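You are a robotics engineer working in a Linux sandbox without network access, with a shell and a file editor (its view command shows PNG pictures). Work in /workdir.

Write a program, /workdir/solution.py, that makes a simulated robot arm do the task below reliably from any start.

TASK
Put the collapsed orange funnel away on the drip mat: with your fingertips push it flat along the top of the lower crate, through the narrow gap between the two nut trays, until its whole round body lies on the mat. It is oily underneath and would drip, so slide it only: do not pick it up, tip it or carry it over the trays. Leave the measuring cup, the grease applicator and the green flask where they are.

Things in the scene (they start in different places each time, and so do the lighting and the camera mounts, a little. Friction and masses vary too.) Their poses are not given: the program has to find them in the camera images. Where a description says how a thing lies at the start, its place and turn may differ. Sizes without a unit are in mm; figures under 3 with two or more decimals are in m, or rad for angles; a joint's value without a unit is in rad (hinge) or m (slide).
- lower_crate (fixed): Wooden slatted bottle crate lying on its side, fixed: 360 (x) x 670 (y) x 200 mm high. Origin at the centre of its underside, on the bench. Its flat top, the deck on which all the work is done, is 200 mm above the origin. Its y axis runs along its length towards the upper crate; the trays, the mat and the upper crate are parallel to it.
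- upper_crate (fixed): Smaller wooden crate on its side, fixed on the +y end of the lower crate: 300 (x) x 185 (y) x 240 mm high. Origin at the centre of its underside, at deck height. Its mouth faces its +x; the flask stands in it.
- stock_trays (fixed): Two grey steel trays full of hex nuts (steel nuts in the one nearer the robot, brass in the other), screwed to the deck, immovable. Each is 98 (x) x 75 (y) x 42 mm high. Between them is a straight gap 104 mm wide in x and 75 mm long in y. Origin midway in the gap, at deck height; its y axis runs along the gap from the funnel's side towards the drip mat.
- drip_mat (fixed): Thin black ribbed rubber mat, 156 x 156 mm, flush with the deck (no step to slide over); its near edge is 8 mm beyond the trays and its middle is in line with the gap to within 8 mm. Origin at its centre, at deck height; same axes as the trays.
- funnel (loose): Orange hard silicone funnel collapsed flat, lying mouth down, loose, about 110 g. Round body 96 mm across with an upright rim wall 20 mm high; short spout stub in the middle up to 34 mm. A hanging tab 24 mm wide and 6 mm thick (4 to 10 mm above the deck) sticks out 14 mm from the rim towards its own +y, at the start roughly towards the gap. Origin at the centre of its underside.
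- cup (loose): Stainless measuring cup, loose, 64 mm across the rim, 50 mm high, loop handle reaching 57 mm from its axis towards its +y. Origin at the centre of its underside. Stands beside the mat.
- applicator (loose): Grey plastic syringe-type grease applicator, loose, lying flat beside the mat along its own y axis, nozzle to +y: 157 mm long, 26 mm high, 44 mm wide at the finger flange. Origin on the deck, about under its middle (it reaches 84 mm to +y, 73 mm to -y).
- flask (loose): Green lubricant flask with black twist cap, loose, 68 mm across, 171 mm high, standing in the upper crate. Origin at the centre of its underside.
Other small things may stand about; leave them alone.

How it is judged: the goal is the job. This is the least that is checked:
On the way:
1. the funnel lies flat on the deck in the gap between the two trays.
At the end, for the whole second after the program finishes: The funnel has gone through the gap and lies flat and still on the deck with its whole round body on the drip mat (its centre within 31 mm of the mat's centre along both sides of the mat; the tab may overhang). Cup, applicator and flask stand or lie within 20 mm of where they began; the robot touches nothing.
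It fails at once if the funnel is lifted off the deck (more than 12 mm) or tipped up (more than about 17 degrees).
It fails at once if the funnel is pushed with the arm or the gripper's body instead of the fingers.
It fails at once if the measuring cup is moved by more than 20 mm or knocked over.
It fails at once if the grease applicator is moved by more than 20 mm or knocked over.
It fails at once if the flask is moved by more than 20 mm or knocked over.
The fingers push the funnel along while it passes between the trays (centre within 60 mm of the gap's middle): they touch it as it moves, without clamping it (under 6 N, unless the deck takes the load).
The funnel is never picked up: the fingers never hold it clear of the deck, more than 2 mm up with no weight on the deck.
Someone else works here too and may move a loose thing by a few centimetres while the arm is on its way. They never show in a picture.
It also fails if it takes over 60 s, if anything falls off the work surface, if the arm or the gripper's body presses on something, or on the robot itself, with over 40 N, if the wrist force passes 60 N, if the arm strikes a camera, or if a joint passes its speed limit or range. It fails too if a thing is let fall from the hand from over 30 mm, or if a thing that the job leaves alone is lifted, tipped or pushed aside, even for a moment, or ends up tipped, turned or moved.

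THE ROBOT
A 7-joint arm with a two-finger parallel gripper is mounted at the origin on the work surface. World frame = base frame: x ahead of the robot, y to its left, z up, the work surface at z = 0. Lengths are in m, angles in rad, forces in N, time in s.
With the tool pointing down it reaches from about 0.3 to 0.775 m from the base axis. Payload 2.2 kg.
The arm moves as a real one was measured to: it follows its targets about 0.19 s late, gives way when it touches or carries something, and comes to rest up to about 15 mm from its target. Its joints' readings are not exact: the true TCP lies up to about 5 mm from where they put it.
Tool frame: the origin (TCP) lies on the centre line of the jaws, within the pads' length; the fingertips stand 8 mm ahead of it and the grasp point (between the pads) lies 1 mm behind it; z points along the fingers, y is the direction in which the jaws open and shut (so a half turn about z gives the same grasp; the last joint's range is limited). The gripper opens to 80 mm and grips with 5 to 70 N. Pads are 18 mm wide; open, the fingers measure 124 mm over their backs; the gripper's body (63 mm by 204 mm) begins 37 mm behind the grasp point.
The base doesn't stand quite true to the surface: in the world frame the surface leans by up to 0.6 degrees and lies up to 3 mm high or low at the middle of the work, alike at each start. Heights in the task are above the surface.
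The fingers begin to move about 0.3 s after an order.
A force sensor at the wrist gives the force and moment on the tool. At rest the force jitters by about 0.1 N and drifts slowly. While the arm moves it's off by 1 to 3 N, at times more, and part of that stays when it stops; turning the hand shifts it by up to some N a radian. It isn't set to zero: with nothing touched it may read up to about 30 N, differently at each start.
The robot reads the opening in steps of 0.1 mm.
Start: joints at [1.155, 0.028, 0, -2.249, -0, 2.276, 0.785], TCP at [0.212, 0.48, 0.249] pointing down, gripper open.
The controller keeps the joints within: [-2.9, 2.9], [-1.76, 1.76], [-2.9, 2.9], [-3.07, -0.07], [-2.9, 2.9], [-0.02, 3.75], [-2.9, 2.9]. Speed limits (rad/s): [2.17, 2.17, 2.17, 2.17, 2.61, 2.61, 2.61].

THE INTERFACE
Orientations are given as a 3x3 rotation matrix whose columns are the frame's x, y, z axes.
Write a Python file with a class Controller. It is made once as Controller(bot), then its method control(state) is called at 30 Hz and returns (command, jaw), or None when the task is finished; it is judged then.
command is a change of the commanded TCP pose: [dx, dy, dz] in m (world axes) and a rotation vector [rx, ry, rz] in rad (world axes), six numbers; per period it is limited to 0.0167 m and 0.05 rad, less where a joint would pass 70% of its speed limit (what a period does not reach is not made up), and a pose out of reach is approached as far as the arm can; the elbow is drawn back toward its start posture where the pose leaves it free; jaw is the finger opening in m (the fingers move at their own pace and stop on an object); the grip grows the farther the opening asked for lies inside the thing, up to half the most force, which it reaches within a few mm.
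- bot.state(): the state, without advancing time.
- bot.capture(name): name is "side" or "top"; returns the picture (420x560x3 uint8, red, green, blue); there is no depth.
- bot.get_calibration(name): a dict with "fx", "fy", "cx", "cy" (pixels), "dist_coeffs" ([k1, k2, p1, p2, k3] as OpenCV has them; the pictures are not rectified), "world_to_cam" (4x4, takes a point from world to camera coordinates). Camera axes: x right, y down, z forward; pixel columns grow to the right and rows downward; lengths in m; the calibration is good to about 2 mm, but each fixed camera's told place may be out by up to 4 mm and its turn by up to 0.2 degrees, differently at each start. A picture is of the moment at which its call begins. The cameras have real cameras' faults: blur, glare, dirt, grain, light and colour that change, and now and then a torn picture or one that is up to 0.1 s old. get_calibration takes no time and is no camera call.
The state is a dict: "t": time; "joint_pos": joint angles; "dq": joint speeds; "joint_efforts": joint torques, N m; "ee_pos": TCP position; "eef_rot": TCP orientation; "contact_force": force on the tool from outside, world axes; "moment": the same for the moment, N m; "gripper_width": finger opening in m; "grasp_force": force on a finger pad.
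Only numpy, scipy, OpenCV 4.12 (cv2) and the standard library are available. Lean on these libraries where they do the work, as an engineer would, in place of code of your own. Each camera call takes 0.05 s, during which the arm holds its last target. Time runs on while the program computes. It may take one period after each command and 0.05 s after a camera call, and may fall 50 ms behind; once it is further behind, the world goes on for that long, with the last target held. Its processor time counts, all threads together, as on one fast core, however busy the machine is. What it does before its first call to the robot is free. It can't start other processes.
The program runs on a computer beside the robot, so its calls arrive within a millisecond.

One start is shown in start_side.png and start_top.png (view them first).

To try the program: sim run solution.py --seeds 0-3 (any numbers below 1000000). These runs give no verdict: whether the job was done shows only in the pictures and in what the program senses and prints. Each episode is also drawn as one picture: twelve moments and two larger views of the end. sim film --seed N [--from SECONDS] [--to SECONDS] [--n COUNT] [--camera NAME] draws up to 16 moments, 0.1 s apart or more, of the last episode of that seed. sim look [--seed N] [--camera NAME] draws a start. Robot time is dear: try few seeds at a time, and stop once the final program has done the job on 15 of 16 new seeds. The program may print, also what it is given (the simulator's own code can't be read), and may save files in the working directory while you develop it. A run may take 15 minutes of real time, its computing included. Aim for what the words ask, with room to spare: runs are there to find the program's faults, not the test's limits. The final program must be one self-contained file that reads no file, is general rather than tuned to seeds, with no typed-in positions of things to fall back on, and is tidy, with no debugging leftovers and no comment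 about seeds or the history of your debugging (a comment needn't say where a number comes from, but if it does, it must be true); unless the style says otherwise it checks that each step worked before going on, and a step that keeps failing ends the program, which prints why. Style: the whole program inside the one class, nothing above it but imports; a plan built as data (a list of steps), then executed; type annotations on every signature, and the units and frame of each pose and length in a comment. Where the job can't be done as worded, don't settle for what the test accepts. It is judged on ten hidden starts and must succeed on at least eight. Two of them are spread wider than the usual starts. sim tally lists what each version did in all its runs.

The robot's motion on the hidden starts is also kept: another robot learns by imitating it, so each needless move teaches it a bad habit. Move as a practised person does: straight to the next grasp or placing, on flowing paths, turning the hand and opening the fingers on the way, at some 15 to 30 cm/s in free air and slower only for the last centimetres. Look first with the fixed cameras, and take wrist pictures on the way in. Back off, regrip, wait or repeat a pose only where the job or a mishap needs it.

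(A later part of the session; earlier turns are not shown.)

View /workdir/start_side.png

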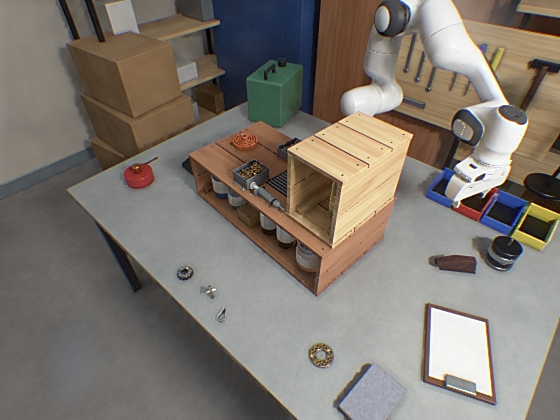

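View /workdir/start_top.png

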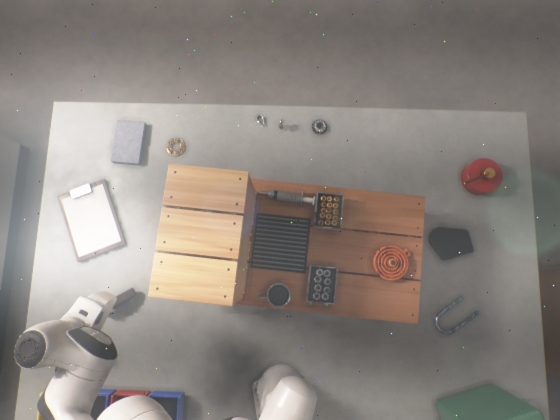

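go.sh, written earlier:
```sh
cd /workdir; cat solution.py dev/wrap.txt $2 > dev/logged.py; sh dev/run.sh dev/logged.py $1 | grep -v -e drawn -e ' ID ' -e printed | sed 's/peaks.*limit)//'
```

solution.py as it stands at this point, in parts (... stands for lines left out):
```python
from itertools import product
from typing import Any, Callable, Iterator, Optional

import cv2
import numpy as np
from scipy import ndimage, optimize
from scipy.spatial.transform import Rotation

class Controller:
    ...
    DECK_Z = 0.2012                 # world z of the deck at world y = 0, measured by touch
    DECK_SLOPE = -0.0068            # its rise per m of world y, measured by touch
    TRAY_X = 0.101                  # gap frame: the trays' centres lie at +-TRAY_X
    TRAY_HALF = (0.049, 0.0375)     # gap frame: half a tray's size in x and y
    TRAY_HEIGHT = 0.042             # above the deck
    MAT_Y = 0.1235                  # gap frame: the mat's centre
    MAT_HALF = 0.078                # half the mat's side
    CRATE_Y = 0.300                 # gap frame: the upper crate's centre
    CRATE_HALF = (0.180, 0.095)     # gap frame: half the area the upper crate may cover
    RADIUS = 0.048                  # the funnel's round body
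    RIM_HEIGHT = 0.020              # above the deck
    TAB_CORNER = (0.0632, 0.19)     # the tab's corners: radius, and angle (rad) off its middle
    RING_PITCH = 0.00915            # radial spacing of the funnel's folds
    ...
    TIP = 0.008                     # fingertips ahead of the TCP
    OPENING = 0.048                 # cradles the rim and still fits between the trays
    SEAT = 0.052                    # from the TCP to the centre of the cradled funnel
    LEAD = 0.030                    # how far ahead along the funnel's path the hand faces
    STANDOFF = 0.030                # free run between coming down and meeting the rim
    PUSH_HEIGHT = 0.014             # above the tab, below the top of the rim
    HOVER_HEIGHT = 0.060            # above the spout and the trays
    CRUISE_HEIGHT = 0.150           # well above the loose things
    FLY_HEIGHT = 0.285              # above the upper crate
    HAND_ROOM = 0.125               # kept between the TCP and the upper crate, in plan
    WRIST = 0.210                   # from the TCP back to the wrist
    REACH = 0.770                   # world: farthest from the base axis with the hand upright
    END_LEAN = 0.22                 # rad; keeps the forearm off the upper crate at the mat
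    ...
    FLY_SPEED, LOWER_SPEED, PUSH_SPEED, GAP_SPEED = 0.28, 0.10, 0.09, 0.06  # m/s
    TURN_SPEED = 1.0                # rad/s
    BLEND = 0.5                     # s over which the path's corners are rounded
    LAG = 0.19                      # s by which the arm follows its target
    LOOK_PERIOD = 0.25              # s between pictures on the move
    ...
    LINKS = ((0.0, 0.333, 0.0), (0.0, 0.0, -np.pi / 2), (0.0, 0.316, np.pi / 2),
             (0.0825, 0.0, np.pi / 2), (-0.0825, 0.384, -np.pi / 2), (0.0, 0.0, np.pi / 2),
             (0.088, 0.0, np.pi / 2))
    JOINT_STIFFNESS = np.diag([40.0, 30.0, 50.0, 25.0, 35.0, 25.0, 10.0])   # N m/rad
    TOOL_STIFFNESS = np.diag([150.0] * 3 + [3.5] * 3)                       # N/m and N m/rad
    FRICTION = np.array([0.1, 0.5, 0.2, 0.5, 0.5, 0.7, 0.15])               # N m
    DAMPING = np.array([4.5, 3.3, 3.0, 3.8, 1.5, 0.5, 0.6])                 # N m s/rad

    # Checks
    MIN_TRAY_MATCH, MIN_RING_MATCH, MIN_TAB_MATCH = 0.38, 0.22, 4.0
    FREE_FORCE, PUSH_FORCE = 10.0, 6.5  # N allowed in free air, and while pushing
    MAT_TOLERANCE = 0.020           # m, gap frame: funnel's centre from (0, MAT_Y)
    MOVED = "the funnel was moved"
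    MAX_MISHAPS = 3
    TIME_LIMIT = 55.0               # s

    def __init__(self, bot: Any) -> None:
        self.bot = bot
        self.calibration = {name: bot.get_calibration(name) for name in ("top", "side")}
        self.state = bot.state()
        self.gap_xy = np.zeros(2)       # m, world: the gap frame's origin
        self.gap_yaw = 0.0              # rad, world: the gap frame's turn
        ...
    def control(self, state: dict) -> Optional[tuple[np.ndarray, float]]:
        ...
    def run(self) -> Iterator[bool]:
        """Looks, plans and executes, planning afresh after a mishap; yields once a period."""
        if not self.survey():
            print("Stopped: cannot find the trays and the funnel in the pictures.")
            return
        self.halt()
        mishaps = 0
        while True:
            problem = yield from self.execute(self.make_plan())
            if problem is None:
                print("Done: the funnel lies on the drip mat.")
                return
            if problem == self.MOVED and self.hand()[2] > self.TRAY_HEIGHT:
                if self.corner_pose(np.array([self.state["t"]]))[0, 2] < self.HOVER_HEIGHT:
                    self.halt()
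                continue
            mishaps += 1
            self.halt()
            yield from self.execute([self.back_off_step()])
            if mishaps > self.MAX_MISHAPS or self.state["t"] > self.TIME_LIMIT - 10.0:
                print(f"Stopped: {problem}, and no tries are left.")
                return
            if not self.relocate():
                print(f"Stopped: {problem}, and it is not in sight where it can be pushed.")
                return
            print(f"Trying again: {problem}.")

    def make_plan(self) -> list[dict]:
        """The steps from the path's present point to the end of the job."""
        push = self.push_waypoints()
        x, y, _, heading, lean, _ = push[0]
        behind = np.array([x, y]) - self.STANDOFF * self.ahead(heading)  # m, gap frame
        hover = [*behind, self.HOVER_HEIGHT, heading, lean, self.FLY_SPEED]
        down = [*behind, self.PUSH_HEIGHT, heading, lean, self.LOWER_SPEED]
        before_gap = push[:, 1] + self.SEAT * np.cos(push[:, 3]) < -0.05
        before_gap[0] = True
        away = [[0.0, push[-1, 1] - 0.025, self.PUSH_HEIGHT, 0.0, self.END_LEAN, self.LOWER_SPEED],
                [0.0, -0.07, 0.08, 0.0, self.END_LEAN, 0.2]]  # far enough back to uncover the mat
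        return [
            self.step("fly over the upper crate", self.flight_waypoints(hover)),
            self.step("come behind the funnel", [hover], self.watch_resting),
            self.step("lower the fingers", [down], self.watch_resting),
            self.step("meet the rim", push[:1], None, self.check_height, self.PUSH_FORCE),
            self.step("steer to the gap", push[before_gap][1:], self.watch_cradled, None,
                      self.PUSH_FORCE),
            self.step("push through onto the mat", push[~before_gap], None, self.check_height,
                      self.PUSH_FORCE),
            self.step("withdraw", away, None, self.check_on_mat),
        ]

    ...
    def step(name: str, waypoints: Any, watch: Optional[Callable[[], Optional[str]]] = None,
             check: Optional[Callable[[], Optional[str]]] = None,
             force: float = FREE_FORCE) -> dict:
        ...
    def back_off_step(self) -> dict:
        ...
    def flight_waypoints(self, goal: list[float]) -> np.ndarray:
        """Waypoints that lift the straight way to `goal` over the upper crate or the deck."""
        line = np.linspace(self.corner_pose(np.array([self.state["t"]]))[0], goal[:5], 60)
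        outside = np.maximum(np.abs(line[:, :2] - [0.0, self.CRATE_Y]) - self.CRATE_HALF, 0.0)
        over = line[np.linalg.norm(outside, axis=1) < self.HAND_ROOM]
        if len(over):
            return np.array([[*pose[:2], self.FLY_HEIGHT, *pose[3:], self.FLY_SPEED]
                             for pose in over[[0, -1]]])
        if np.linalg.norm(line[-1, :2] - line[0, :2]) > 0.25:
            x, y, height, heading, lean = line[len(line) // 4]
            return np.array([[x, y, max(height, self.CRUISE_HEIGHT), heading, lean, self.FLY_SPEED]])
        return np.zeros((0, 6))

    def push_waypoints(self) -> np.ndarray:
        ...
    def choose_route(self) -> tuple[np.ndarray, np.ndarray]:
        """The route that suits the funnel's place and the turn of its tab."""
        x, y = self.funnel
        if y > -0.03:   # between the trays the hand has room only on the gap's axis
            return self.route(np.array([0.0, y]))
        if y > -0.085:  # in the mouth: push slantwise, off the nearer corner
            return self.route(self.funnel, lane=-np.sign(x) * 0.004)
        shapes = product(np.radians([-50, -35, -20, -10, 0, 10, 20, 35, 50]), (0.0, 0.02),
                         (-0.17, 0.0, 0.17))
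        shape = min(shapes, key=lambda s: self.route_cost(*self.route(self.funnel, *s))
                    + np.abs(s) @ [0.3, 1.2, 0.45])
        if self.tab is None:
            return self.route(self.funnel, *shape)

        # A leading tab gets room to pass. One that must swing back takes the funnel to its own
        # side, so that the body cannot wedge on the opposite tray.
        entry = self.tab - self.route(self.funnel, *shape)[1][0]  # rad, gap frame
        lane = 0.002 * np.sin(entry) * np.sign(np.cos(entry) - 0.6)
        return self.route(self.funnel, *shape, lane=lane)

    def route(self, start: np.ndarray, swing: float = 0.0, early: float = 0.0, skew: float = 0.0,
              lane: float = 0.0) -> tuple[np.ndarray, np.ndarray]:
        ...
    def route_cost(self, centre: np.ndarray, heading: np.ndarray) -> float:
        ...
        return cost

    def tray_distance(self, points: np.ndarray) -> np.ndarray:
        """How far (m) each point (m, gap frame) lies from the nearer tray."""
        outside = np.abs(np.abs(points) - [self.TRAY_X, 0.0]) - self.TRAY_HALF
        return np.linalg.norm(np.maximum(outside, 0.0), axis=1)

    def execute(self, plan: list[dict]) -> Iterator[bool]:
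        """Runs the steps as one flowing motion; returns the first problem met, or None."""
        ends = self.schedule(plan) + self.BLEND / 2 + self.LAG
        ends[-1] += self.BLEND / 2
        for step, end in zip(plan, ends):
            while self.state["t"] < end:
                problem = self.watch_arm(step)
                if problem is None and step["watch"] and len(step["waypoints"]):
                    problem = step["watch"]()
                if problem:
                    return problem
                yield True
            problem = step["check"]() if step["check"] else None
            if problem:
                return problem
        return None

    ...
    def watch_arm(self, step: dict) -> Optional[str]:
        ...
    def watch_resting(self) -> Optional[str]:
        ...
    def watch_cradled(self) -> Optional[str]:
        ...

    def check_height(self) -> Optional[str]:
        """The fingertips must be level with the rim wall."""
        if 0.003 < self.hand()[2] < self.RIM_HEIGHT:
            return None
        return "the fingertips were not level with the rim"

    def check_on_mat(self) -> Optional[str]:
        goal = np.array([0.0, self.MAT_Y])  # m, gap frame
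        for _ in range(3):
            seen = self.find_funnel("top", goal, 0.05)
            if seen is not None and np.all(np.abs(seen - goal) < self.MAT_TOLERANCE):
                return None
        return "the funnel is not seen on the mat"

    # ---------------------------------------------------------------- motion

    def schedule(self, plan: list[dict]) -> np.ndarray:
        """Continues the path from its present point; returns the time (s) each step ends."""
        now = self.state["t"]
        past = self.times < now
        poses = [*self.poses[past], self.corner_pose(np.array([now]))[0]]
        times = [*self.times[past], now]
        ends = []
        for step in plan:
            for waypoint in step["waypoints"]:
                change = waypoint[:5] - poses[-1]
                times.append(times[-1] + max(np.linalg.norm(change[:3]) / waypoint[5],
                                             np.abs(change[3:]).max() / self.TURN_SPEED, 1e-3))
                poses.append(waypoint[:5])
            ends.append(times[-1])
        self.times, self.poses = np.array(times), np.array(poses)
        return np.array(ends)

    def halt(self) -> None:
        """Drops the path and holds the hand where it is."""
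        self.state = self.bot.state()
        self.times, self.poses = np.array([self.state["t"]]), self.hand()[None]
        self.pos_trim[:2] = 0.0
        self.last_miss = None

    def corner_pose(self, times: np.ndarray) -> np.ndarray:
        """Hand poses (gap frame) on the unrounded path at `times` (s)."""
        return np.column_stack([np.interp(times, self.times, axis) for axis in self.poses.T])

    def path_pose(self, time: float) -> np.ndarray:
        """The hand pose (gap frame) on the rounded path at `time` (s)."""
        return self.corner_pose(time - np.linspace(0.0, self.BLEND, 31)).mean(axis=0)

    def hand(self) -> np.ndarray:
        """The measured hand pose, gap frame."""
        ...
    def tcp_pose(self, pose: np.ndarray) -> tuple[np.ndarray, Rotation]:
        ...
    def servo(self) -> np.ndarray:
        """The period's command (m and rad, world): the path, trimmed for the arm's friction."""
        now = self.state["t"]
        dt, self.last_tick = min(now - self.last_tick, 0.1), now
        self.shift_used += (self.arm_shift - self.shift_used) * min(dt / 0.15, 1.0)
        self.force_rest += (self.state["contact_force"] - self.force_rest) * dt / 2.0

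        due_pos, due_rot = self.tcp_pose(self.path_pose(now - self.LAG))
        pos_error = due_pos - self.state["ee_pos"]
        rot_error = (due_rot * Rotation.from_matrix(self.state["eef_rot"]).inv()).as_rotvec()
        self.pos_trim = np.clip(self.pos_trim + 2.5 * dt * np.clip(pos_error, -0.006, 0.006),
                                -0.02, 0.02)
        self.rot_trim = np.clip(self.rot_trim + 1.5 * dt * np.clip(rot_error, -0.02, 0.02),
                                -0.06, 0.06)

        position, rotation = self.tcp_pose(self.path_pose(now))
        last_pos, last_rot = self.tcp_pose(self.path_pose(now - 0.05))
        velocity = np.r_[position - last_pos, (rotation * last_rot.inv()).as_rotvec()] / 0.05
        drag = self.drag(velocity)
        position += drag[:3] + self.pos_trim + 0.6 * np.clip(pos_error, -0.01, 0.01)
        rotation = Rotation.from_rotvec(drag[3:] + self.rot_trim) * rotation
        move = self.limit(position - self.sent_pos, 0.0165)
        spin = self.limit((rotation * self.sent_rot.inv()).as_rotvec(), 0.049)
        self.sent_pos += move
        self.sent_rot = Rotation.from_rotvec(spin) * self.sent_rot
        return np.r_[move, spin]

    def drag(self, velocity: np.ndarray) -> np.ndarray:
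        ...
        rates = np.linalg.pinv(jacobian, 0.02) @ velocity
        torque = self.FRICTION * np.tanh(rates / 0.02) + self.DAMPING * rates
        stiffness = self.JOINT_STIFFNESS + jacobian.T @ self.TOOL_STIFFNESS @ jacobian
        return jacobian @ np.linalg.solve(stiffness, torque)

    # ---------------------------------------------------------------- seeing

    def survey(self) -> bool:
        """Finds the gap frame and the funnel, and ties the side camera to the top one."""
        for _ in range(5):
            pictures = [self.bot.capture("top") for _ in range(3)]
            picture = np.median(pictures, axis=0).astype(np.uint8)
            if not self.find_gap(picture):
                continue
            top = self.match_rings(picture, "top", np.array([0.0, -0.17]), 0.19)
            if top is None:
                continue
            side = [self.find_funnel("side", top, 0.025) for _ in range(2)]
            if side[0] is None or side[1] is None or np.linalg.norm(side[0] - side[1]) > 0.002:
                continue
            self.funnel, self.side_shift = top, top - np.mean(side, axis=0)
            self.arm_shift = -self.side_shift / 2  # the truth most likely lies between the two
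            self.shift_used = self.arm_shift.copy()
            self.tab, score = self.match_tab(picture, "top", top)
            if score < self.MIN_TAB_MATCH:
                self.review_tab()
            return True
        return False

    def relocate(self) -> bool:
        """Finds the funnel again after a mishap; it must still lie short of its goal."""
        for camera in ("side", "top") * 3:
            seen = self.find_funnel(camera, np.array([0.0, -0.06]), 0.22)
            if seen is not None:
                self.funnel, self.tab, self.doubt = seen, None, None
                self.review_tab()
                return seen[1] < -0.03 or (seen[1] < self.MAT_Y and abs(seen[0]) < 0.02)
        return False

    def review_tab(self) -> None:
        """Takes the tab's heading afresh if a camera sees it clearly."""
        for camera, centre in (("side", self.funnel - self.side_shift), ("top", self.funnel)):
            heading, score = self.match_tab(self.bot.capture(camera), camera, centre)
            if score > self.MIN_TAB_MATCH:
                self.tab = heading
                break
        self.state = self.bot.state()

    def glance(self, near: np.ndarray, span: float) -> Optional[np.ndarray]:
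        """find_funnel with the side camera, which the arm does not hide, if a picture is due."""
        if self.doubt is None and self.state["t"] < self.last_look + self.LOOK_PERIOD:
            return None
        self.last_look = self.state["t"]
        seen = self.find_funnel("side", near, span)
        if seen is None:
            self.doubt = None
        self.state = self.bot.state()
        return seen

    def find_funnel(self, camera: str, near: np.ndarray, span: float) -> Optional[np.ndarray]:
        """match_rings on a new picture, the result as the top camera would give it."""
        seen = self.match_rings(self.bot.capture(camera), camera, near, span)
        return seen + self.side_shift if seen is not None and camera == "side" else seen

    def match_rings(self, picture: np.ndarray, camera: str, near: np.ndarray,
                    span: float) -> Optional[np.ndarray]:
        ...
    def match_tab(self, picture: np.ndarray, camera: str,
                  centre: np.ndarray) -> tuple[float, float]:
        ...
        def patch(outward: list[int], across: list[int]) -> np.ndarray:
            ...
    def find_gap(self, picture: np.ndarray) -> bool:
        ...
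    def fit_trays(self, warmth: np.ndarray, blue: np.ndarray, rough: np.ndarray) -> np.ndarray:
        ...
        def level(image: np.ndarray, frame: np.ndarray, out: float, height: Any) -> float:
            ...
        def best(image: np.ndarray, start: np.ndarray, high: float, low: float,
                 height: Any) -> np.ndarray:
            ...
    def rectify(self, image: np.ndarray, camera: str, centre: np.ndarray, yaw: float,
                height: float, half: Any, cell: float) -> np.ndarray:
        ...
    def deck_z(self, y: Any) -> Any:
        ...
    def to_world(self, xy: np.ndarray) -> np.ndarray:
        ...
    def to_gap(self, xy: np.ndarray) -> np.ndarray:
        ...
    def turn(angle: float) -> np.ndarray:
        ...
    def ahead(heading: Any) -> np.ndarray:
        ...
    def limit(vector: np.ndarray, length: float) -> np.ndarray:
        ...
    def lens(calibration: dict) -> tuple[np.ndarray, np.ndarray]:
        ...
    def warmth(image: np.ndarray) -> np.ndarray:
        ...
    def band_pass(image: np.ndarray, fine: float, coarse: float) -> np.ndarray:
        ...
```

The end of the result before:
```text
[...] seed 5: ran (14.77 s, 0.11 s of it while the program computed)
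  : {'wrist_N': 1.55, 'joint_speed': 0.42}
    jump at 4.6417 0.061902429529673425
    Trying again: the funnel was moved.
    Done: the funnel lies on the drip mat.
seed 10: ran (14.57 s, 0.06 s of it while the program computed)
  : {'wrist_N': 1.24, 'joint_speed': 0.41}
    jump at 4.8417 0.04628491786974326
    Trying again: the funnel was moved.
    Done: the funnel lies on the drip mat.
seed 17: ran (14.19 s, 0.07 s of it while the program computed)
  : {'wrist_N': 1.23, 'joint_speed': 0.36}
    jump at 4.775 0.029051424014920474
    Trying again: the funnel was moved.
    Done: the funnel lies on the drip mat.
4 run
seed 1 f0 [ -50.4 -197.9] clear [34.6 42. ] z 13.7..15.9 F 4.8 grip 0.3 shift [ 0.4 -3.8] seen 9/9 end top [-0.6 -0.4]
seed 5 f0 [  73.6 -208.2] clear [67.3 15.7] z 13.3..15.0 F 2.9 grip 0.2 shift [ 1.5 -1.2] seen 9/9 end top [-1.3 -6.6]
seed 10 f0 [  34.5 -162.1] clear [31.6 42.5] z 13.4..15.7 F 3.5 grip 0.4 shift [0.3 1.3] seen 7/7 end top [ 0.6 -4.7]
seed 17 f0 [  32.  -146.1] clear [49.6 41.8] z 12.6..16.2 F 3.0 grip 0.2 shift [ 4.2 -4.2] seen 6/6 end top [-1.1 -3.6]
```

```bash
cd /workdir/dev; python3 an2.py -t 1 | awk '$1>3.9 && $1<6.2'; cat > jam2.txt <<'E'
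_C=Controller
class Controller(_C):
    first=True
    def choose_route(s):
        if not s.first: return super().choose_route()
        s.first=False
        r=min([s.route(s.funnel,sw,0.02,0.,0.011) for sw in np.arange(-.9,.9,.05)],key=lambda r:abs(s.tab-r[1][0]-1.38));print('entry',np.degrees(s.tab-r[1][0]))
        s.watch_cradled=lambda:None
        return r
E
sh go.sh 103,12 dev/jam2.txt; python3 an2.py -v 103 12 | grep -v -e come -e lower
```

```text
    3.96 come b [-96.6 -95.2 172.7 -15.   -0.2] err [ 1.2 -0.1  1.  -0.4 -0.2] F [-0.5  0.9 -1.8] 0.0
    4.26 fly ov [ -82.1 -145.1  141.7  -14.1   -0.9] err [-3.9  7.4  5.  -0.8 -0.9] F [ 0.9 -1.9 -0.6] 0.0
    4.36 fly ov [ -76.2 -154.4  135.3  -13.3   -0.9] err [-5.9 21.  12.5 -0.5 -0.9] F [0.7 2.  1.7] 0.0
    4.46 fly ov [ -66.7 -174.1  127.2  -13.1   -0.5] err [-2.6 23.8 18.2 -0.5 -0.5] F [0.1 2.6 2. ] 0.0
    4.56 fly ov [ -59.5 -207.   109.8  -14.3   -0.4] err [ 2.7 11.8 14.  -0.5 -0.4] F [2.4 0.2 3. ] 0.0
    4.66 come b [ -65.1 -255.7   68.4  -18.1   -0.4] err [  1.1 -10.   -9.   -1.   -0.4] F [ 2.8 -2.1 -0.3] 0.0
    4.81 come b [ -75.1 -273.4   45.   -19.9   -0.2] err [ -4.1 -15.1 -21.   -0.5  -0.2] F [-0.4 -1.8 -2.1] 0.0
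    4.91 lower  [ -81.  -279.6   34.8  -22.7   -0. ] err [ -1.2 -10.5 -15.5   0.2  -0. ] F [-1.1 -0.9 -1. ] 0.0
    5.06 lower  [ -78.3 -278.    32.6  -23.6    0.2] err [ 4.7 -5.7 -7.5  0.6  0.2] F [-0.7 -0.3  1. ] 0.0
    5.16 lower  [ -75.6 -273.1   24.2  -23.6    0.5] err [ 7.4 -1.4 -3.   0.7  0.5] F [ 0.1 -0.6  0.6] 0.0
    5.31 lower  [ -77.1 -271.1   16.6  -24.     0.5] err [ 5.  -1.5 -4.4  0.4  0.5] F [-0.6 -0.1 -0.3] 0.0
    5.41 meet t [ -79.  -269.3   11.8  -24.2    0.3] err [ 1.6 -2.8 -5.   0.1  0.3] F [-0.8 -0.8 -1.1] 0.0
    5.51 meet t [ -79.1 -265.1   11.5  -24.3    0. ] err [-0.3 -2.8 -3.   0.   0. ] F [-0.4 -0.6 -0.3] 0.0
    5.61 meet t [ -76.3 -258.2   14.2  -24.2   -0.1] err [ 0.  -1.1  0.2  0.1 -0.1] F [-0.5  0.2 -0.1] 0.0
    5.71 meet t [ -72.3 -250.1   16.8  -24.1   -0.1] err [ 1.3  0.9  2.8  0.1 -0.1] F [-0.5 -0.  -0.7] 0.1
    5.81 meet t [ -68.9 -242.9   17.   -23.9   -0.2] err [ 1.6  1.7  3.   0.2 -0.2] F [-0.6 -0.4  0.4] 0.2
    5.96 steer  [ -64.9 -233.9   14.9  -23.6   -0.2] err [ 0.4  0.2  0.9  0.2 -0.2] F [-0.5 -0.1  0.1] 0.2
    6.06 steer  [ -62.1 -227.9   13.8  -23.2   -0.2] err [-0.7 -1.6 -0.2  0.1 -0.2] F [-0.2 -1.3  1.1] 0.3
seed 103: ran (13.17 s, 0.13 s of it while the program computed)
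  : {'wrist_N': 2.1, 'joint_speed': 0.43}
    entry 78.72111673187992
    Done: the funnel lies on the drip mat.
seed 12: ran (15.57 s, 0.07 s of it while the program computed)
  : {'wrist_N': 5.45, 'joint_speed': 0.45}
    entry 79.31624449350706
    Trying again: the hand met resistance in step 'push through onto the mat'.
    Done: the funnel lies on the drip mat.
2 run
seed 103 f0 [ -96.7 -179.3] clear [25.7 43. ] z 13.0..15.4 F 3.6 grip 1.6 shift [-3.5 -4.7] seen 0/0 end top [-2. -2.]
  0.00 top  tab 10 rel 40 4.50 [ -96.7 -179.3] inhand [ 493.7 -671. ]
  0.00 side  tab 10 rel 40 4.50 [ -96.7 -179.3] inhand [ 493.7 -671. ]
  0.00 side  tab 10 rel 40 4.50 [ -96.7 -179.3] inhand [ 493.7 -670.9]
  11.82 top withd tab 130 rel 131 4.50 [ -2.  121.5] inhand [  0.3 195.2]
seed 12 f0 [ -47.3 -204.2] clear [47.2 53.7] z 13.0..15.7 F 7.7 grip 5.4 shift [ 0.7 -2.8] seen 0/0 end top [-0.1 -4.6]
  0.00 top  tab 74 rel 92 4.50 [ -47.3 -204.2] inhand [ 594.9 -594. ]
  0.00 side  tab 74 rel 92 4.00 [ -47.3 -204.2] inhand [ 594.9 -594. ]
  0.00 side  tab 74 rel 92 4.00 [ -47.3 -204.2] inhand [ 594.9 -594. ]
  10.01 side back  tab -60 rel -63 2.00 [-4.3  8.6] inhand [-10.6  92. ]
  14.22 top withd tab 134 rel 134 4.50 [ -0.1 118.9] inhand [ -0.9 190.5]
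```

```bash
cd /workdir; python3 - <<'E'
s=open('solution.py').read()
def rep(a,b):
    global s
    assert s.count(a)==1,a
    s=s.replace(a,b)
def between(a,b,new):
    global s
    i=s.index(a);j=s.index(b,i);s=s[:i]+new+s[j:]
rep("Any, Callable, Iterator, Optional","Any, Callable, Generator, Iterator, Optional")
rep("def execute(self, plan: list[dict]) -> Iterator[bool]:","def execute(self, plan: list[dict]) -> Generator[bool, None, Optional[str]]:")
between('''        mishaps = 0
''','''    def make_plan''','''        mishaps = 0
        while (problem := (yield from self.execute(self.make_plan()))) is not None:
            self.resume()
            if problem == self.MOVED and self.hand()[2] > self.TRAY_HEIGHT:
                if self.path_point()[2] < self.HOVER_HEIGHT:
                    self.halt()
                continue
            mishaps += 1
            self.halt()
            yield from self.execute([self.back_off_step()])
            if not self.relocate():
                print(f"Stopped: {problem}, and the funnel cannot be found again.")
                return
            if self.on_mat(self.funnel):
                break
            x, y = self.funnel
            if y > self.MAT_Y or (y > self.GAP_ENTRY and abs(x) > self.MAT_TOLERANCE):
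                print(f"Stopped: {problem}, and the fingers cannot get behind the funnel.")
                return
            if mishaps > self.MAX_MISHAPS or self.state["t"] > self.LAST_TRY:
                print(f"Stopped: {problem}, and no tries are left.")
                return
            print(f"Trying again: {problem}.")
        print("Done: the funnel lies on the drip mat.")

''')
rep("    TIME_LIMIT = 55.0               # s\n","    LAST_TRY = 45.0                 # s; no new try begins after this\n")
rep("    MAT_Y = ","    GAP_ENTRY = -0.030              # gap frame y: beyond it the funnel is between the trays\n    MAT_Y = ")
rep("if y > -0.03:   # between","if y > self.GAP_ENTRY:  # between")
rep("line = np.linspace(self.corner_pose(np.array([self.state[\"t\"]]))[0], goal[:5], 60)","line = np.linspace(self.path_point(), goal[:5], 60)")
rep("self.corner_pose(np.array([now]))[0]]","self.path_point()]")
rep('''        now = self.state["t"]
        past =''','''        self.resume()
        now = self.state["t"]
        past =''')
rep('''    def halt(self)''','''    def resume(self) -> None:
        """Delays the path by the time spent looking and planning, so that it does not jump."""
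        self.state = self.bot.state()
        pause = max(self.state["t"] - self.last_tick - 0.05, 0.0)
        self.times += pause
        self.last_tick += pause

    def halt(self)''')
rep('''        self.state = self.bot.state()
        self.times, self.poses = np.array([self''','''        self.resume()
        self.times, self.poses = np.array([self''')
rep('''    def path_pose(''','''    def path_point(self) -> np.ndarray:
        """The unrounded path's present hand pose (gap frame), from which a new plan goes on."""
        return self.corner_pose(np.array([self.state["t"]]))[0]

    def path_pose(''')
between('''    def check_on_mat''','''    # ---------------------------------------------------------------- motion''','''    def check_on_mat(self) -> Optional[str]:
        """The top camera must see the funnel on the mat."""
        for _ in range(3):
            seen = self.find_funnel("top", np.array([0.0, self.MAT_Y]), 0.05)
            if seen is not None and self.on_mat(seen):
                return None
        return "the funnel is not seen on the mat"

    def on_mat(self, centre: np.ndarray) -> bool:
        """Whether a funnel at `centre` (m, gap frame) lies wholly on the mat."""
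        return bool(np.all(np.abs(centre - [0.0, self.MAT_Y]) < self.MAT_TOLERANCE))

''')
between('''    def survey''','''    def review_tab''','''    def survey(self) -> bool:
        """Finds the gap frame, the funnel and its tab."""
        for _ in range(5):
            pictures = [self.bot.capture("top") for _ in range(3)]
            picture = np.median(pictures, axis=0).astype(np.uint8)
            if not self.find_gap(picture):
                continue
            seen = self.match_rings(picture, "top", np.array([0.0, -0.17]), 0.19)
            if seen is None:
                continue
            self.funnel = seen
            self.tie_cameras()
            self.tab, score = self.match_tab(picture, "top", seen)
            if score < self.MIN_TAB_MATCH:
                self.review_tab()
            return True
        return False

    def tie_cameras(self) -> None:
        """Measures, on the resting funnel, how the side camera disagrees with the top one."""
        earlier = None
        for _ in range(5):
            seen = self.match_rings(self.bot.capture("side"), "side", self.funnel, 0.025)
            if seen is not None and earlier is not None and np.linalg.norm(seen - earlier) < 0.002:
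                self.side_shift = self.funnel - (seen + earlier) / 2
                self.arm_shift = -self.side_shift / 2  # the truth most likely lies midway
                self.shift_used = self.arm_shift.copy()
                return
            earlier = seen

    def relocate(self) -> bool:
        """Finds the funnel again after a mishap."""
        for camera in ("side", "top") * 3:
            seen = self.find_funnel(camera, np.array([0.0, -0.06]), 0.22)
            if seen is not None and self.tray_distance(seen[None])[0] > self.RADIUS - 0.01:
                self.funnel, self.tab, self.doubt = seen, None, None
                self.review_tab()
                return True
        return False

''')
rep('''                self.tab = heading
                break
        self.state = self.bot.state()
''','''                self.tab = heading
                return
''')
rep('''            self.step("lower the fingers"''','''            self.step("lower the fingers"''')
rep('''            return np.array([[x, y, max(height, self.CRUISE_HEIGHT), heading, lean, self.FLY_SPEED]])''','''            height = max(height, self.CRUISE_HEIGHT)
            return np.array([[x, y, height, heading, lean, self.FLY_SPEED]])''')
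rep("find_funnel with the side camera, which the arm does not hide, if a picture is due.","find_funnel with the side camera, which the arm seldom blocks, if a picture is due.")
rep('''        """match_rings on a new picture, the result as the top camera would give it."""''','''        """match_rings on a new picture; the result (m, gap frame) in the top camera's terms."""''')
open('solution.py','w').write(s)
E
awk 'length>100' solution.py; sed -n 1,420p solution.py; cd dev; sh go.sh 1,5 dev/mv.txt; python3 an2.py -t 1 | awk '($1>3.9 && $1<6.2) || /seed/'; sh go.sh 11; python3 an2.py 11
```

```text
from itertools import product
from typing import Any, Callable, Generator, Iterator, Optional

import cv2
import numpy as np
from scipy import ndimage, optimize
from scipy.spatial.transform import Rotation


class Controller:
    """Slides the funnel between the nut trays onto the drip mat with two fingertips.

    The half-open fingers cradle the back of the rim, so the funnel moves and turns with the
    hand. The push is curved so that the hanging tab either leads through the gap or meets a
    tray far enough back to swing aside; the fingertips ride above it to let it do so.

    Lengths are in m, angles in rad, times in s and forces in N.
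    World frame: the robot's base frame.
    Gap frame: origin midway between the trays, on the deck; y towards the mat, z up.
    A hand pose is [x, y, height, heading, lean] in the gap frame: the TCP's x and y, the
    fingertips' height above the deck, the pushing direction (anticlockwise from +y) and
    the hand's backward lean. A waypoint is a hand pose plus the speed (m/s) on the way to it.
    """

    # Scene (m)
    DECK_Z = 0.2012                 # world z of the deck at world y = 0, measured by touch
    DECK_SLOPE = -0.0068            # its rise per m of world y, measured by touch
    TRAY_X = 0.101                  # gap frame: the trays' centres lie at +-TRAY_X
    TRAY_HALF = (0.049, 0.0375)     # gap frame: half a tray's size in x and y
    TRAY_HEIGHT = 0.042             # above the deck
    GAP_ENTRY = -0.030              # gap frame y: beyond it the funnel is between the trays
    MAT_Y = 0.1235                  # gap frame: the mat's centre
    MAT_HALF = 0.078                # half the mat's side
    CRATE_Y = 0.300                 # gap frame: the upper crate's centre
    CRATE_HALF = (0.180, 0.095)     # gap frame: half the area the upper crate may cover
    RADIUS = 0.048                  # the funnel's round body
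    RIM_HEIGHT = 0.020              # above the deck
    TAB_CORNER = (0.0632, 0.19)     # the tab's corners: radius, and angle (rad) off its middle
    RING_PITCH = 0.00915            # radial spacing of the funnel's folds

    # Hand (m; heights are the fingertips' above the deck)
    TIP = 0.008                     # fingertips ahead of the TCP
    OPENING = 0.048                 # cradles the rim and still fits between the trays
    SEAT = 0.052                    # from the TCP to the centre of the cradled funnel
    LEAD = 0.030                    # how far ahead along the funnel's path the hand faces
    STANDOFF = 0.030                # free run between coming down and meeting the rim
    PUSH_HEIGHT = 0.014             # above the tab, below the top of the rim
    HOVER_HEIGHT = 0.060            # above the spout and the trays
    CRUISE_HEIGHT = 0.150           # well above the loose things
    FLY_HEIGHT = 0.285              # above the upper crate
    HAND_ROOM = 0.125               # kept between the TCP and the upper crate, in plan
    WRIST = 0.210                   # from the TCP back to the wrist
    REACH = 0.770                   # world: farthest from the base axis with the hand upright
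    END_LEAN = 0.22                 # rad; keeps the forearm off the upper crate at the mat

    # Motion
    FLY_SPEED, LOWER_SPEED, PUSH_SPEED, GAP_SPEED = 0.28, 0.10, 0.09, 0.06  # m/s
    TURN_SPEED = 1.0                # rad/s
    BLEND = 0.5                     # s over which the path's corners are rounded
    LAG = 0.19                      # s by which the arm follows its target
    LOOK_PERIOD = 0.25              # s between pictures on the move

    # Arm: links as modified Denavit-Hartenberg (a in m, d in m, alpha in rad), and a model of
    # how far the joints' drag holds it back from its target, fitted to logged motions
    LINKS = ((0.0, 0.333, 0.0), (0.0, 0.0, -np.pi / 2), (0.0, 0.316, np.pi / 2),
             (0.0825, 0.0, np.pi / 2), (-0.0825, 0.384, -np.pi / 2), (0.0, 0.0, np.pi / 2),
             (0.088, 0.0, np.pi / 2))
    JOINT_STIFFNESS = np.diag([40.0, 30.0, 50.0, 25.0, 35.0, 25.0, 10.0])   # N m/rad
    TOOL_STIFFNESS = np.diag([150.0] * 3 + [3.5] * 3)                       # N/m and N m/rad
    FRICTION = np.array([0.1, 0.5, 0.2, 0.5, 0.5, 0.7, 0.15])               # N m
    DAMPING = np.array([4.5, 3.3, 3.0, 3.8, 1.5, 0.5, 0.6])                 # N m s/rad

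    # Checks
    MIN_TRAY_MATCH, MIN_RING_MATCH, MIN_TAB_MATCH = 0.38, 0.22, 4.0
    FREE_FORCE, PUSH_FORCE = 10.0, 6.5  # N allowed in free air, and while pushing
    MAT_TOLERANCE = 0.020           # m, gap frame: funnel's centre from (0, MAT_Y)
    MOVED = "the funnel was moved"
    MAX_MISHAPS = 3
    LAST_TRY = 45.0                 # s; no new try begins after this

    def __init__(self, bot: Any) -> None:
        self.bot = bot
        self.calibration = {name: bot.get_calibration(name) for name in ("top", "side")}
        self.state = bot.state()
        self.gap_xy = np.zeros(2)       # m, world: the gap frame's origin
        self.gap_yaw = 0.0              # rad, world: the gap frame's turn
        self.funnel = np.zeros(2)       # m, gap frame: where the funnel lay when last planned for
        self.tab: Optional[float] = None  # rad, gap frame: the tab's heading, if known
        self.side_shift = np.zeros(2)   # m, gap frame: top camera's reading less the side one's
        self.arm_shift = np.zeros(2)    # m, gap frame: the arm's reading less the top camera's
        self.shift_used = np.zeros(2)   # m, gap frame: arm_shift, eased in
        self.doubt: Optional[np.ndarray] = None  # m, gap frame: a sighting not yet confirmed
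        self.last_miss: Optional[np.ndarray] = None  # m, gap frame: arm less camera, last look
        self.last_look = 0.0
        self.times = np.zeros(1)        # s: when the unrounded path passes each of self.poses
        self.poses = np.zeros((1, 5))   # hand poses, gap frame
        self.sent_pos = self.state["ee_pos"].copy()     # m, world: commanded TCP position
        self.sent_rot = Rotation.from_matrix(self.state["eef_rot"])  # world: commanded turn
        self.pos_trim = np.zeros(3)     # m, world: integrated position error
        self.rot_trim = np.zeros(3)     # rad, world: integrated orientation error
        self.force_rest = self.state["contact_force"].copy()  # N, world: reading with no contact
        self.last_tick = self.state["t"]
        self.job = self.run()

    def control(self, state: dict) -> Optional[tuple[np.ndarray, float]]:
        self.state = state
        if not next(self.job, False):
            return None
        return self.servo(), self.OPENING

    # ---------------------------------------------------------------- the job

    def run(self) -> Iterator[bool]:
        """Looks, plans and executes, planning afresh after a mishap; yields once a period."""
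        if not self.survey():
            print("Stopped: cannot find the trays and the funnel in the pictures.")
            return
        self.halt()
        mishaps = 0
        while (problem := (yield from self.execute(self.make_plan()))) is not None:
            self.resume()
            if problem == self.MOVED and self.hand()[2] > self.TRAY_HEIGHT:
                if self.path_point()[2] < self.HOVER_HEIGHT:
                    self.halt()
                continue
            mishaps += 1
            self.halt()
            yield from self.execute([self.back_off_step()])
            if not self.relocate():
                print(f"Stopped: {problem}, and the funnel cannot be found again.")
                return
            if self.on_mat(self.funnel):
                break
            x, y = self.funnel
            if y > self.MAT_Y or (y > self.GAP_ENTRY and abs(x) > self.MAT_TOLERANCE):
                print(f"Stopped: {problem}, and the fingers cannot get behind the funnel.")
                return
            if mishaps > self.MAX_MISHAPS or self.state["t"] > self.LAST_TRY:
                print(f"Stopped: {problem}, and no tries are left.")
                return
            print(f"Trying again: {problem}.")
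        print("Done: the funnel lies on the drip mat.")

    def make_plan(self) -> list[dict]:
        """The steps from the path's present point to the end of the job."""
        push = self.push_waypoints()
        x, y, _, heading, lean, _ = push[0]
        behind = np.array([x, y]) - self.STANDOFF * self.ahead(heading)  # m, gap frame
        hover = [*behind, self.HOVER_HEIGHT, heading, lean, self.FLY_SPEED]
        down = [*behind, self.PUSH_HEIGHT, heading, lean, self.LOWER_SPEED]
        before_gap = push[:, 1] + self.SEAT * np.cos(push[:, 3]) < -0.05
        before_gap[0] = True
        away = [[0.0, push[-1, 1] - 0.025, self.PUSH_HEIGHT, 0.0, self.END_LEAN, self.LOWER_SPEED],
                [0.0, -0.07, 0.08, 0.0, self.END_LEAN, 0.2]]  # far enough back to uncover the mat
        return [
            self.step("fly over the upper crate", self.flight_waypoints(hover)),
            self.step("come behind the funnel", [hover], self.watch_resting),
            self.step("lower the fingers", [down], self.watch_resting),
            self.step("meet the rim", push[:1], None, self.check_height, self.PUSH_FORCE),
            self.step("steer to the gap", push[before_gap][1:], self.watch_cradled, None,
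                      self.PUSH_FORCE),
            self.step("push through onto the mat", push[~before_gap], None, self.check_height,
                      self.PUSH_FORCE),
            self.step("withdraw", away, None, self.check_on_mat),
        ]

    @staticmethod
    def step(name: str, waypoints: Any, watch: Optional[Callable[[], Optional[str]]] = None,
             check: Optional[Callable[[], Optional[str]]] = None,
             force: float = FREE_FORCE) -> dict:
        """`watch` runs during the step and `check` at its end; each names a problem or None."""
        return {"name": name, "waypoints": np.reshape(waypoints, (-1, 6)),
                "watch": watch, "check": check, "force": force}

    def back_off_step(self) -> dict:
        """Clear of the funnel, backwards and up."""
        x, y, height, heading, lean = self.hand()
        back = np.array([x, y]) - 0.03 * self.ahead(heading)  # m, gap frame
        top = max(height, self.HOVER_HEIGHT) + 0.01
        return self.step("back off", [[*back, top, heading, lean, 0.15]], force=np.inf)

    def flight_waypoints(self, goal: list[float]) -> np.ndarray:
        """Waypoints that lift the straight way to `goal` over the upper crate or the deck."""
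        line = np.linspace(self.path_point(), goal[:5], 60)
        outside = np.maximum(np.abs(line[:, :2] - [0.0, self.CRATE_Y]) - self.CRATE_HALF, 0.0)
        over = line[np.linalg.norm(outside, axis=1) < self.HAND_ROOM]
        if len(over):
            return np.array([[*pose[:2], self.FLY_HEIGHT, *pose[3:], self.FLY_SPEED]
                             for pose in over[[0, -1]]])
        if np.linalg.norm(line[-1, :2] - line[0, :2]) > 0.25:
            x, y, height, heading, lean = line[len(line) // 4]
            height = max(height, self.CRUISE_HEIGHT)
            return np.array([[x, y, height, heading, lean, self.FLY_SPEED]])
        return np.zeros((0, 6))

    def push_waypoints(self) -> np.ndarray:
        """The hand's waypoints while it pushes the funnel from where it lies to the mat."""
        centre, heading = self.choose_route()
        ahead = self.ahead(heading).T
        tcp = centre - self.SEAT * ahead

        # The hand leans back near the upper crate, and forward where the arm is at full stretch.
        world = self.to_world(tcp - self.STANDOFF * ahead)
        radius = np.linalg.norm(world, axis=1)
        inward = -np.sum(ahead @ self.turn(self.gap_yaw).T * world, axis=1) / radius
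        stretch = np.clip((radius - self.REACH) / (self.WRIST * np.maximum(inward, 0.3)), 0.0, 0.25)
        lean = np.interp(centre[:, 1], [0.01, 0.10], [0.0, self.END_LEAN]) - stretch

        speed = np.where(np.abs(centre[:, 1] + 0.04) < 0.06, self.GAP_SPEED, self.PUSH_SPEED)
        speed[0] = self.GAP_SPEED
        return np.column_stack([tcp, np.full(len(tcp), self.PUSH_HEIGHT), heading, lean, speed])

    def choose_route(self) -> tuple[np.ndarray, np.ndarray]:
        """The route that suits the funnel's place and the turn of its tab."""
        x, y = self.funnel
        if y > self.GAP_ENTRY:  # between the trays the hand has room only on the gap's axis
            return self.route(np.array([0.0, y]))
        if y > -0.085:  # in the mouth: push slantwise, off the nearer corner
            return self.route(self.funnel, lane=-np.sign(x) * 0.004)
        shapes = product(np.radians([-50, -35, -20, -10, 0, 10, 20, 35, 50]), (0.0, 0.02),
                         (-0.17, 0.0, 0.17))
        shape = min(shapes, key=lambda s: self.route_cost(*self.route(self.funnel, *s))
                    + np.abs(s) @ [0.3, 1.2, 0.45])
        if self.tab is None:
            return self.route(self.funnel, *shape)

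        # A leading tab gets room to pass. One that must swing back takes the funnel to its own
        # side, so that the body cannot wedge on the opposite tray.
        entry = self.tab - self.route(self.funnel, *shape)[1][0]  # rad, gap frame
        lane = 0.002 * np.sin(entry) * np.sign(np.cos(entry) - 0.6)
        return self.route(self.funnel, *shape, lane=lane)

    def route(self, start: np.ndarray, swing: float = 0.0, early: float = 0.0, skew: float = 0.0,
              lane: float = 0.0) -> tuple[np.ndarray, np.ndarray]:
        """One way from `start` (m, gap frame) through the gap to the mat.

        The funnel sets off `swing` (rad) off the direct way, straightens out `early` (m) sooner
        than it must and enters the gap at x = `lane` (m); the hand begins turned `skew` (rad)
        across the push. Returns the funnel's centres (m, gap frame, about 5 mm apart) and the
        hand's headings (rad).
        """
        end = self.MAT_Y + 0.005  # m, gap frame y; the rounded turn-back stops short of it
        bend = max(-0.09 - early, start[1] + 0.02 - 0.4 * abs(start[0]))
        corner = np.array([lane, min(bend, end - 0.004)])
        join = np.array([lane, min(bend + 0.04, end - 0.002)])
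        first = start + 0.55 * self.turn(swing) @ (corner - start)
        u = np.linspace(0.0, 1.0, 40)[:, None]
        curve = ((1 - u) ** 3 * start + 3 * u * (1 - u) ** 2 * first
                 + 3 * u ** 2 * (1 - u) * corner + u ** 3 * join)
        curve = np.vstack([curve, [0.0, end]])
        run = np.r_[0.0, np.cumsum(np.linalg.norm(np.diff(curve, axis=0), axis=1))]
        even = np.linspace(0.0, run[-1], round(run[-1] / 0.005) + 2)
        centre = np.column_stack([np.interp(even, run, axis) for axis in curve.T])

        # Turning the hand ahead of the curve shares the load between the two fingers.
        dx, dy = np.gradient(centre, axis=0).T
        course = np.arctan2(-dx, dy) + skew * np.clip(2.0 - 2.0 * even / run[-2], 0.0, 1.0)
        weights = np.exp(-np.arange(20) * 0.005 / self.LEAD)
        heading = np.correlate(np.r_[course, np.zeros(19)], weights / weights.sum(), "valid")
        return centre, heading

    def route_cost(self, centre: np.ndarray, heading: np.ndarray) -> float:
        """Weighs a route's demands on the arm and on the cradle, and what it may catch on."""
        sharpness = np.abs(np.diff(heading)).max() / 0.005  # rad/m
        tcp = centre[0] - (self.SEAT + self.STANDOFF) * self.ahead(heading[0])  # m, gap frame
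        finger_backs = tcp + np.outer([-0.046, 0.046], self.ahead(heading[0] + np.pi / 2))
        x, y = self.to_world(tcp)
        last_joint = np.arctan2(y, x) - heading[0] - self.gap_yaw - np.pi / 4
        cost = (0.2 * max(sharpness - 10.0, 0.0)
                + 40.0 * max(np.hypot(x, y) - self.REACH - 0.01, 0.0)
                + 0.6 * max(heading[0] - 1.0, 0.0)  # the hand would block the side camera
                + 10.0 * max(abs(last_joint) - 2.7, 0.0)
                + 200.0 * max(0.02 - self.tray_distance(finger_backs).min(), 0.0)
                + 200.0 * max(self.RADIUS + 0.004 - self.tray_distance(centre).min(), 0.0))
        if self.tab is None:
            return cost

        # A tab that meets a tray well ahead of the funnel's centre jams instead of swinging back.
        radius, spread = self.TAB_CORNER
        for error in (-0.25, -0.12, 0.0, 0.12, 0.25):  # rad the funnel may turn while it seats
            tab = (self.tab + error + heading - heading[0] + np.pi) % (2 * np.pi) - np.pi
            touches = np.zeros(len(centre), dtype=bool)
            for side in (-spread, spread):
                touches |= self.tray_distance(centre + radius * self.ahead(tab + side).T) < 0.002
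            if touches.any():
                first = touches.argmax()
                forward = np.pi / 2 + spread - abs(tab[first] - heading[first])
                cost += 0.02 + 0.4 * np.clip((forward - 0.2) / 0.4, 0.0, 1.0)
        return cost

    def tray_distance(self, points: np.ndarray) -> np.ndarray:
        """How far (m) each point (m, gap frame) lies from the nearer tray."""
        outside = np.abs(np.abs(points) - [self.TRAY_X, 0.0]) - self.TRAY_HALF
        return np.linalg.norm(np.maximum(outside, 0.0), axis=1)

    def execute(self, plan: list[dict]) -> Generator[bool, None, Optional[str]]:
        """Runs the steps as one flowing motion; returns the first problem met, or None."""
        ends = self.schedule(plan) + self.BLEND / 2 + self.LAG
        ends[-1] += self.BLEND / 2
        for step, end in zip(plan, ends):
            while self.state["t"] < end:
                problem = self.watch_arm(step)
                if problem is None and step["watch"] and len(step["waypoints"]):
                    problem = step["watch"]()
                if problem:
                    return problem
                yield True
            problem = step["check"]() if step["check"] else None
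            if problem:
                return problem
        return None

    # ---------------------------------------------------------------- checks

    def watch_arm(self, step: dict) -> Optional[str]:
        """The hand must meet no real resistance and keep to its path."""
        if np.linalg.norm(self.state["contact_force"] - self.force_rest) > step["force"]:
            return f"the hand met resistance in step '{step['name']}'"
        if np.linalg.norm(self.hand()[:3] - self.path_pose(self.state["t"] - self.LAG)[:3]) > 0.05:
            return f"the arm could not follow in step '{step['name']}'"
        return None

    def watch_resting(self) -> Optional[str]:
        """Until it is touched, the funnel must stay put; two like sightings elsewhere move it."""
        seen = self.glance(self.funnel, 0.08)
        if seen is None:
            return None
        earlier, self.doubt = self.doubt, None
        if np.linalg.norm(seen - self.funnel) < 0.005:
            return None
        if earlier is not None and np.linalg.norm(seen - earlier) < 0.004:
            self.funnel = seen
            self.review_tab()
            return self.MOVED
        self.doubt = seen
        return None

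    def watch_cradled(self) -> Optional[str]:
        """The funnel must follow the fingers; a steady seat shows how arm and camera disagree."""
        hand = self.hand()
        ahead = self.ahead(hand[3])
        across = np.array([ahead[1], -ahead[0]])
        seat = hand[:2] + self.shift_used + self.SEAT * ahead  # m, gap frame, the arm's reading
        seen = self.glance(seat - self.arm_shift, 0.06)
        if seen is None:
            return None
        earlier, self.doubt = self.doubt, None
        last_miss, self.last_miss = self.last_miss, seat - seen
        stray = self.last_miss - self.arm_shift
        if abs(stray @ across) > 0.014 or stray @ ahead > 0.025:
            self.doubt = seen
            return None if earlier is None else "the funnel slipped from the fingers"
        steady = last_miss is not None and abs((self.last_miss - last_miss) @ across) < 0.0012
        if steady and np.linalg.norm(seen - self.funnel) > 0.02:
            self.arm_shift = self.arm_shift + np.clip(0.6 * stray @ across, -0.002, 0.002) * across
        return None

    def check_height(self) -> Optional[str]:
        """The fingertips must be level with the rim wall."""
        if 0.003 < self.hand()[2] < self.RIM_HEIGHT:
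            return None
        return "the fingertips were not level with the rim"

    def check_on_mat(self) -> Optional[str]:
        """The top camera must see the funnel on the mat."""
        for _ in range(3):
            seen = self.find_funnel("top", np.array([0.0, self.MAT_Y]), 0.05)
            if seen is not None and self.on_mat(seen):
                return None
        return "the funnel is not seen on the mat"

    def on_mat(self, centre: np.ndarray) -> bool:
        """Whether a funnel at `centre` (m, gap frame) lies wholly on the mat."""
        return bool(np.all(np.abs(centre - [0.0, self.MAT_Y]) < self.MAT_TOLERANCE))

    # ---------------------------------------------------------------- motion

    def schedule(self, plan: list[dict]) -> np.ndarray:
        """Continues the path from its present point; returns the time (s) each step ends."""
        self.resume()
        now = self.state["t"]
        past = self.times < now
        poses = [*self.poses[past], self.path_point()]
        times = [*self.times[past], now]
        ends = []
        for step in plan:
            for waypoint in step["waypoints"]:
                change = waypoint[:5] - poses[-1]
                times.append(times[-1] + max(np.linalg.norm(change[:3]) / waypoint[5],
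                                             np.abs(change[3:]).max() / self.TURN_SPEED, 1e-3))
                poses.append(waypoint[:5])
            ends.append(times[-1])
        self.times, self.poses = np.array(times), np.array(poses)
        return np.array(ends)

    def resume(self) -> None:
        """Delays the path by the time spent looking and planning, so that it does not jump."""
        self.state = self.bot.state()
        pause = max(self.state["t"] - self.last_tick - 0.05, 0.0)
        self.times += pause
        self.last_tick += pause

    def halt(self) -> None:
        """Drops the path and holds the hand where it is."""
        self.resume()
        self.times, self.poses = np.array([self.state["t"]]), self.hand()[None]
        self.pos_trim[:2] = 0.0
        self.last_miss = None

    def corner_pose(self, times: np.ndarray) -> np.ndarray:
        """Hand poses (gap frame) on the unrounded path at `times` (s)."""
        return np.column_stack([np.interp(times, self.times, axis) for axis in self.poses.T])

    def path_point(self) -> np.ndarray:
        """The unrounded path's present hand pose (gap frame), from which a new plan goes on."""
        return self.corner_pose(np.array([self.state["t"]]))[0]

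    def path_pose(self, time: float) -> np.ndarray:
        """The hand pose (gap frame) on the rounded path at `time` (s)."""
        return self.corner_pose(time - np.linspace(0.0, self.BLEND, 31)).mean(axis=0)
seed 1: ran (12.91 s, 0.06 s of it while the program computed)
  : {'wrist_N': 1.66, 'joint_speed': 0.35}
    jump at 3.9583 0.17958155194490003
    Done: the funnel lies on the drip mat.
seed 5: ran (14.77 s, 0.11 s of it while the program computed)
  : {'wrist_N': 1.55, 'joint_speed': 0.42}
    jump at 4.6417 0.06190242414148772
    Trying again: the funnel was moved.
    Done: the funnel lies on the drip mat.
2 run
seed 1 f0 [ -50.4 -197.9] clear [34.5 42. ] z 13.6..15.3 F 3.5 grip 0.3 shift [ 0.3 -3.8] seen 9/9 end top [-0.7 -0.4]
    3.96 come b [-96.6 -95.2 172.7 -15.   -0.2] err [ 1.2 -0.1  1.  -0.4 -0.2] F [-0.6  0.9 -1.8] 0.0
    4.26 fly ov [ -82.1 -145.1  141.7  -14.1   -0.9] err [  6.6 -23.2 -13.7  -0.1  -0.9] F [ 0.9 -1.9 -0.6] 0.0
    4.36 fly ov [ -77.7 -153.7  136.1  -13.6   -1. ] err [ 3.  -8.8 -5.3 -0.2 -1. ] F [1.3 0.9 1.1] 0.0
    4.46 fly ov [ -73.1 -165.6  131.5  -13.6   -0.9] err [ 1.   2.1  4.1 -0.3 -0.9] F [0.4 1.5 1.3] 0.0
    4.56 fly ov [ -70.4 -184.5  121.9  -14.3   -0.6] err [-0.   6.   8.7 -0.4 -0.6] F [1.3 1.1 2.3] 0.0
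    4.66 come b [ -73.  -222.9   95.   -17.2   -0.3] err [-2.3  1.2  3.3 -0.5 -0.3] F [ 1.9 -0.5  0.5] 0.0
    4.81 come b [ -77.9 -245.6   74.6  -19.3   -0.2] err [-4.5 -3.  -3.4 -0.4 -0.2] F [-0.1 -0.8 -0. ] 0.0
    4.91 come b [ -84.9 -265.3   50.9  -22.3    0. ] err [-5.4 -3.3 -8.  -0.   0. ] F [-0.4 -1.3 -1. ] 0.0
    5.06 lower  [ -86.9 -269.8   41.7  -23.5    0.2] err [-4.5 -0.3 -5.6  0.2  0.2] F [-1.3 -0.5 -0.2] 0.0
    5.16 lower  [ -83.3 -269.6   34.1  -23.7    0.6] err [0.1 2.9 1.9 0.7 0.6] F [-0.4 -1.   0.2] 0.0
    5.31 lower  [ -80.2 -268.    28.6  -23.9    0.8] err [2.5 3.1 3.8 0.4 0.8] F [-0.4 -0.1  0.5] 0.0
    5.41 meet t [ -79.  -266.4   21.9  -24.3    0.8] err [ 2.7  2.2  2.6 -0.   0.8] F [-0.4 -0.6 -0.8] 0.0
    5.51 meet t [ -78.9 -264.4   15.8  -24.5    0.5] err [ 1.1  0.7  0.1 -0.2  0.5] F [-0.3 -0.4 -0. ] 0.0
    5.61 meet t [ -77.6 -261.5   12.1  -24.5    0.1] err [ 0.4 -1.  -2.1 -0.2  0.1] F [-0.5 -0.1 -0.4] 0.0
    5.71 meet t [ -74.2 -256.4   11.   -24.5   -0.2] err [ 1.3 -1.4 -3.  -0.2 -0.2] F [-0.6 -0.5 -1.2] 0.0
    5.81 meet t [ -70.1 -249.6   12.   -24.3   -0.4] err [ 2.5 -0.7 -2.  -0.1 -0.4] F [-0.5 -0.5 -0.5] 0.1
    5.91 steer  [ -65.3 -238.7   14.5  -24.    -0.4] err [ 2.4 -0.   0.5  0.  -0.4] F [-0.7  0.4 -0.5] 0.1
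    6.06 steer  [ -62.8 -231.8   15.3  -23.6   -0.4] err [ 1.2 -0.5  1.3 -0.  -0.4] F [ 0.1 -1.   0.5] 0.2
    6.16 steer  [ -58.3 -220.6   14.9  -22.9   -0.2] err [-0.4 -1.   0.9  0.  -0.2] F [ 0.3 -0.3  0.1] 0.2
seed 11: ran (13.12 s, 0.06 s of it while the program computed)
  : {'wrist_N': 1.54, 'joint_speed': 0.47}
    Done: the funnel lies on the drip mat.
1 run
seed 11 f0 [  94.2 -201.3] clear [62.9  4.4] z 13.4..15.4 F 3.4 grip 1.3 shift [ 5.4 -0.8] seen 10/10 end top [-1.4 -8.9]
```

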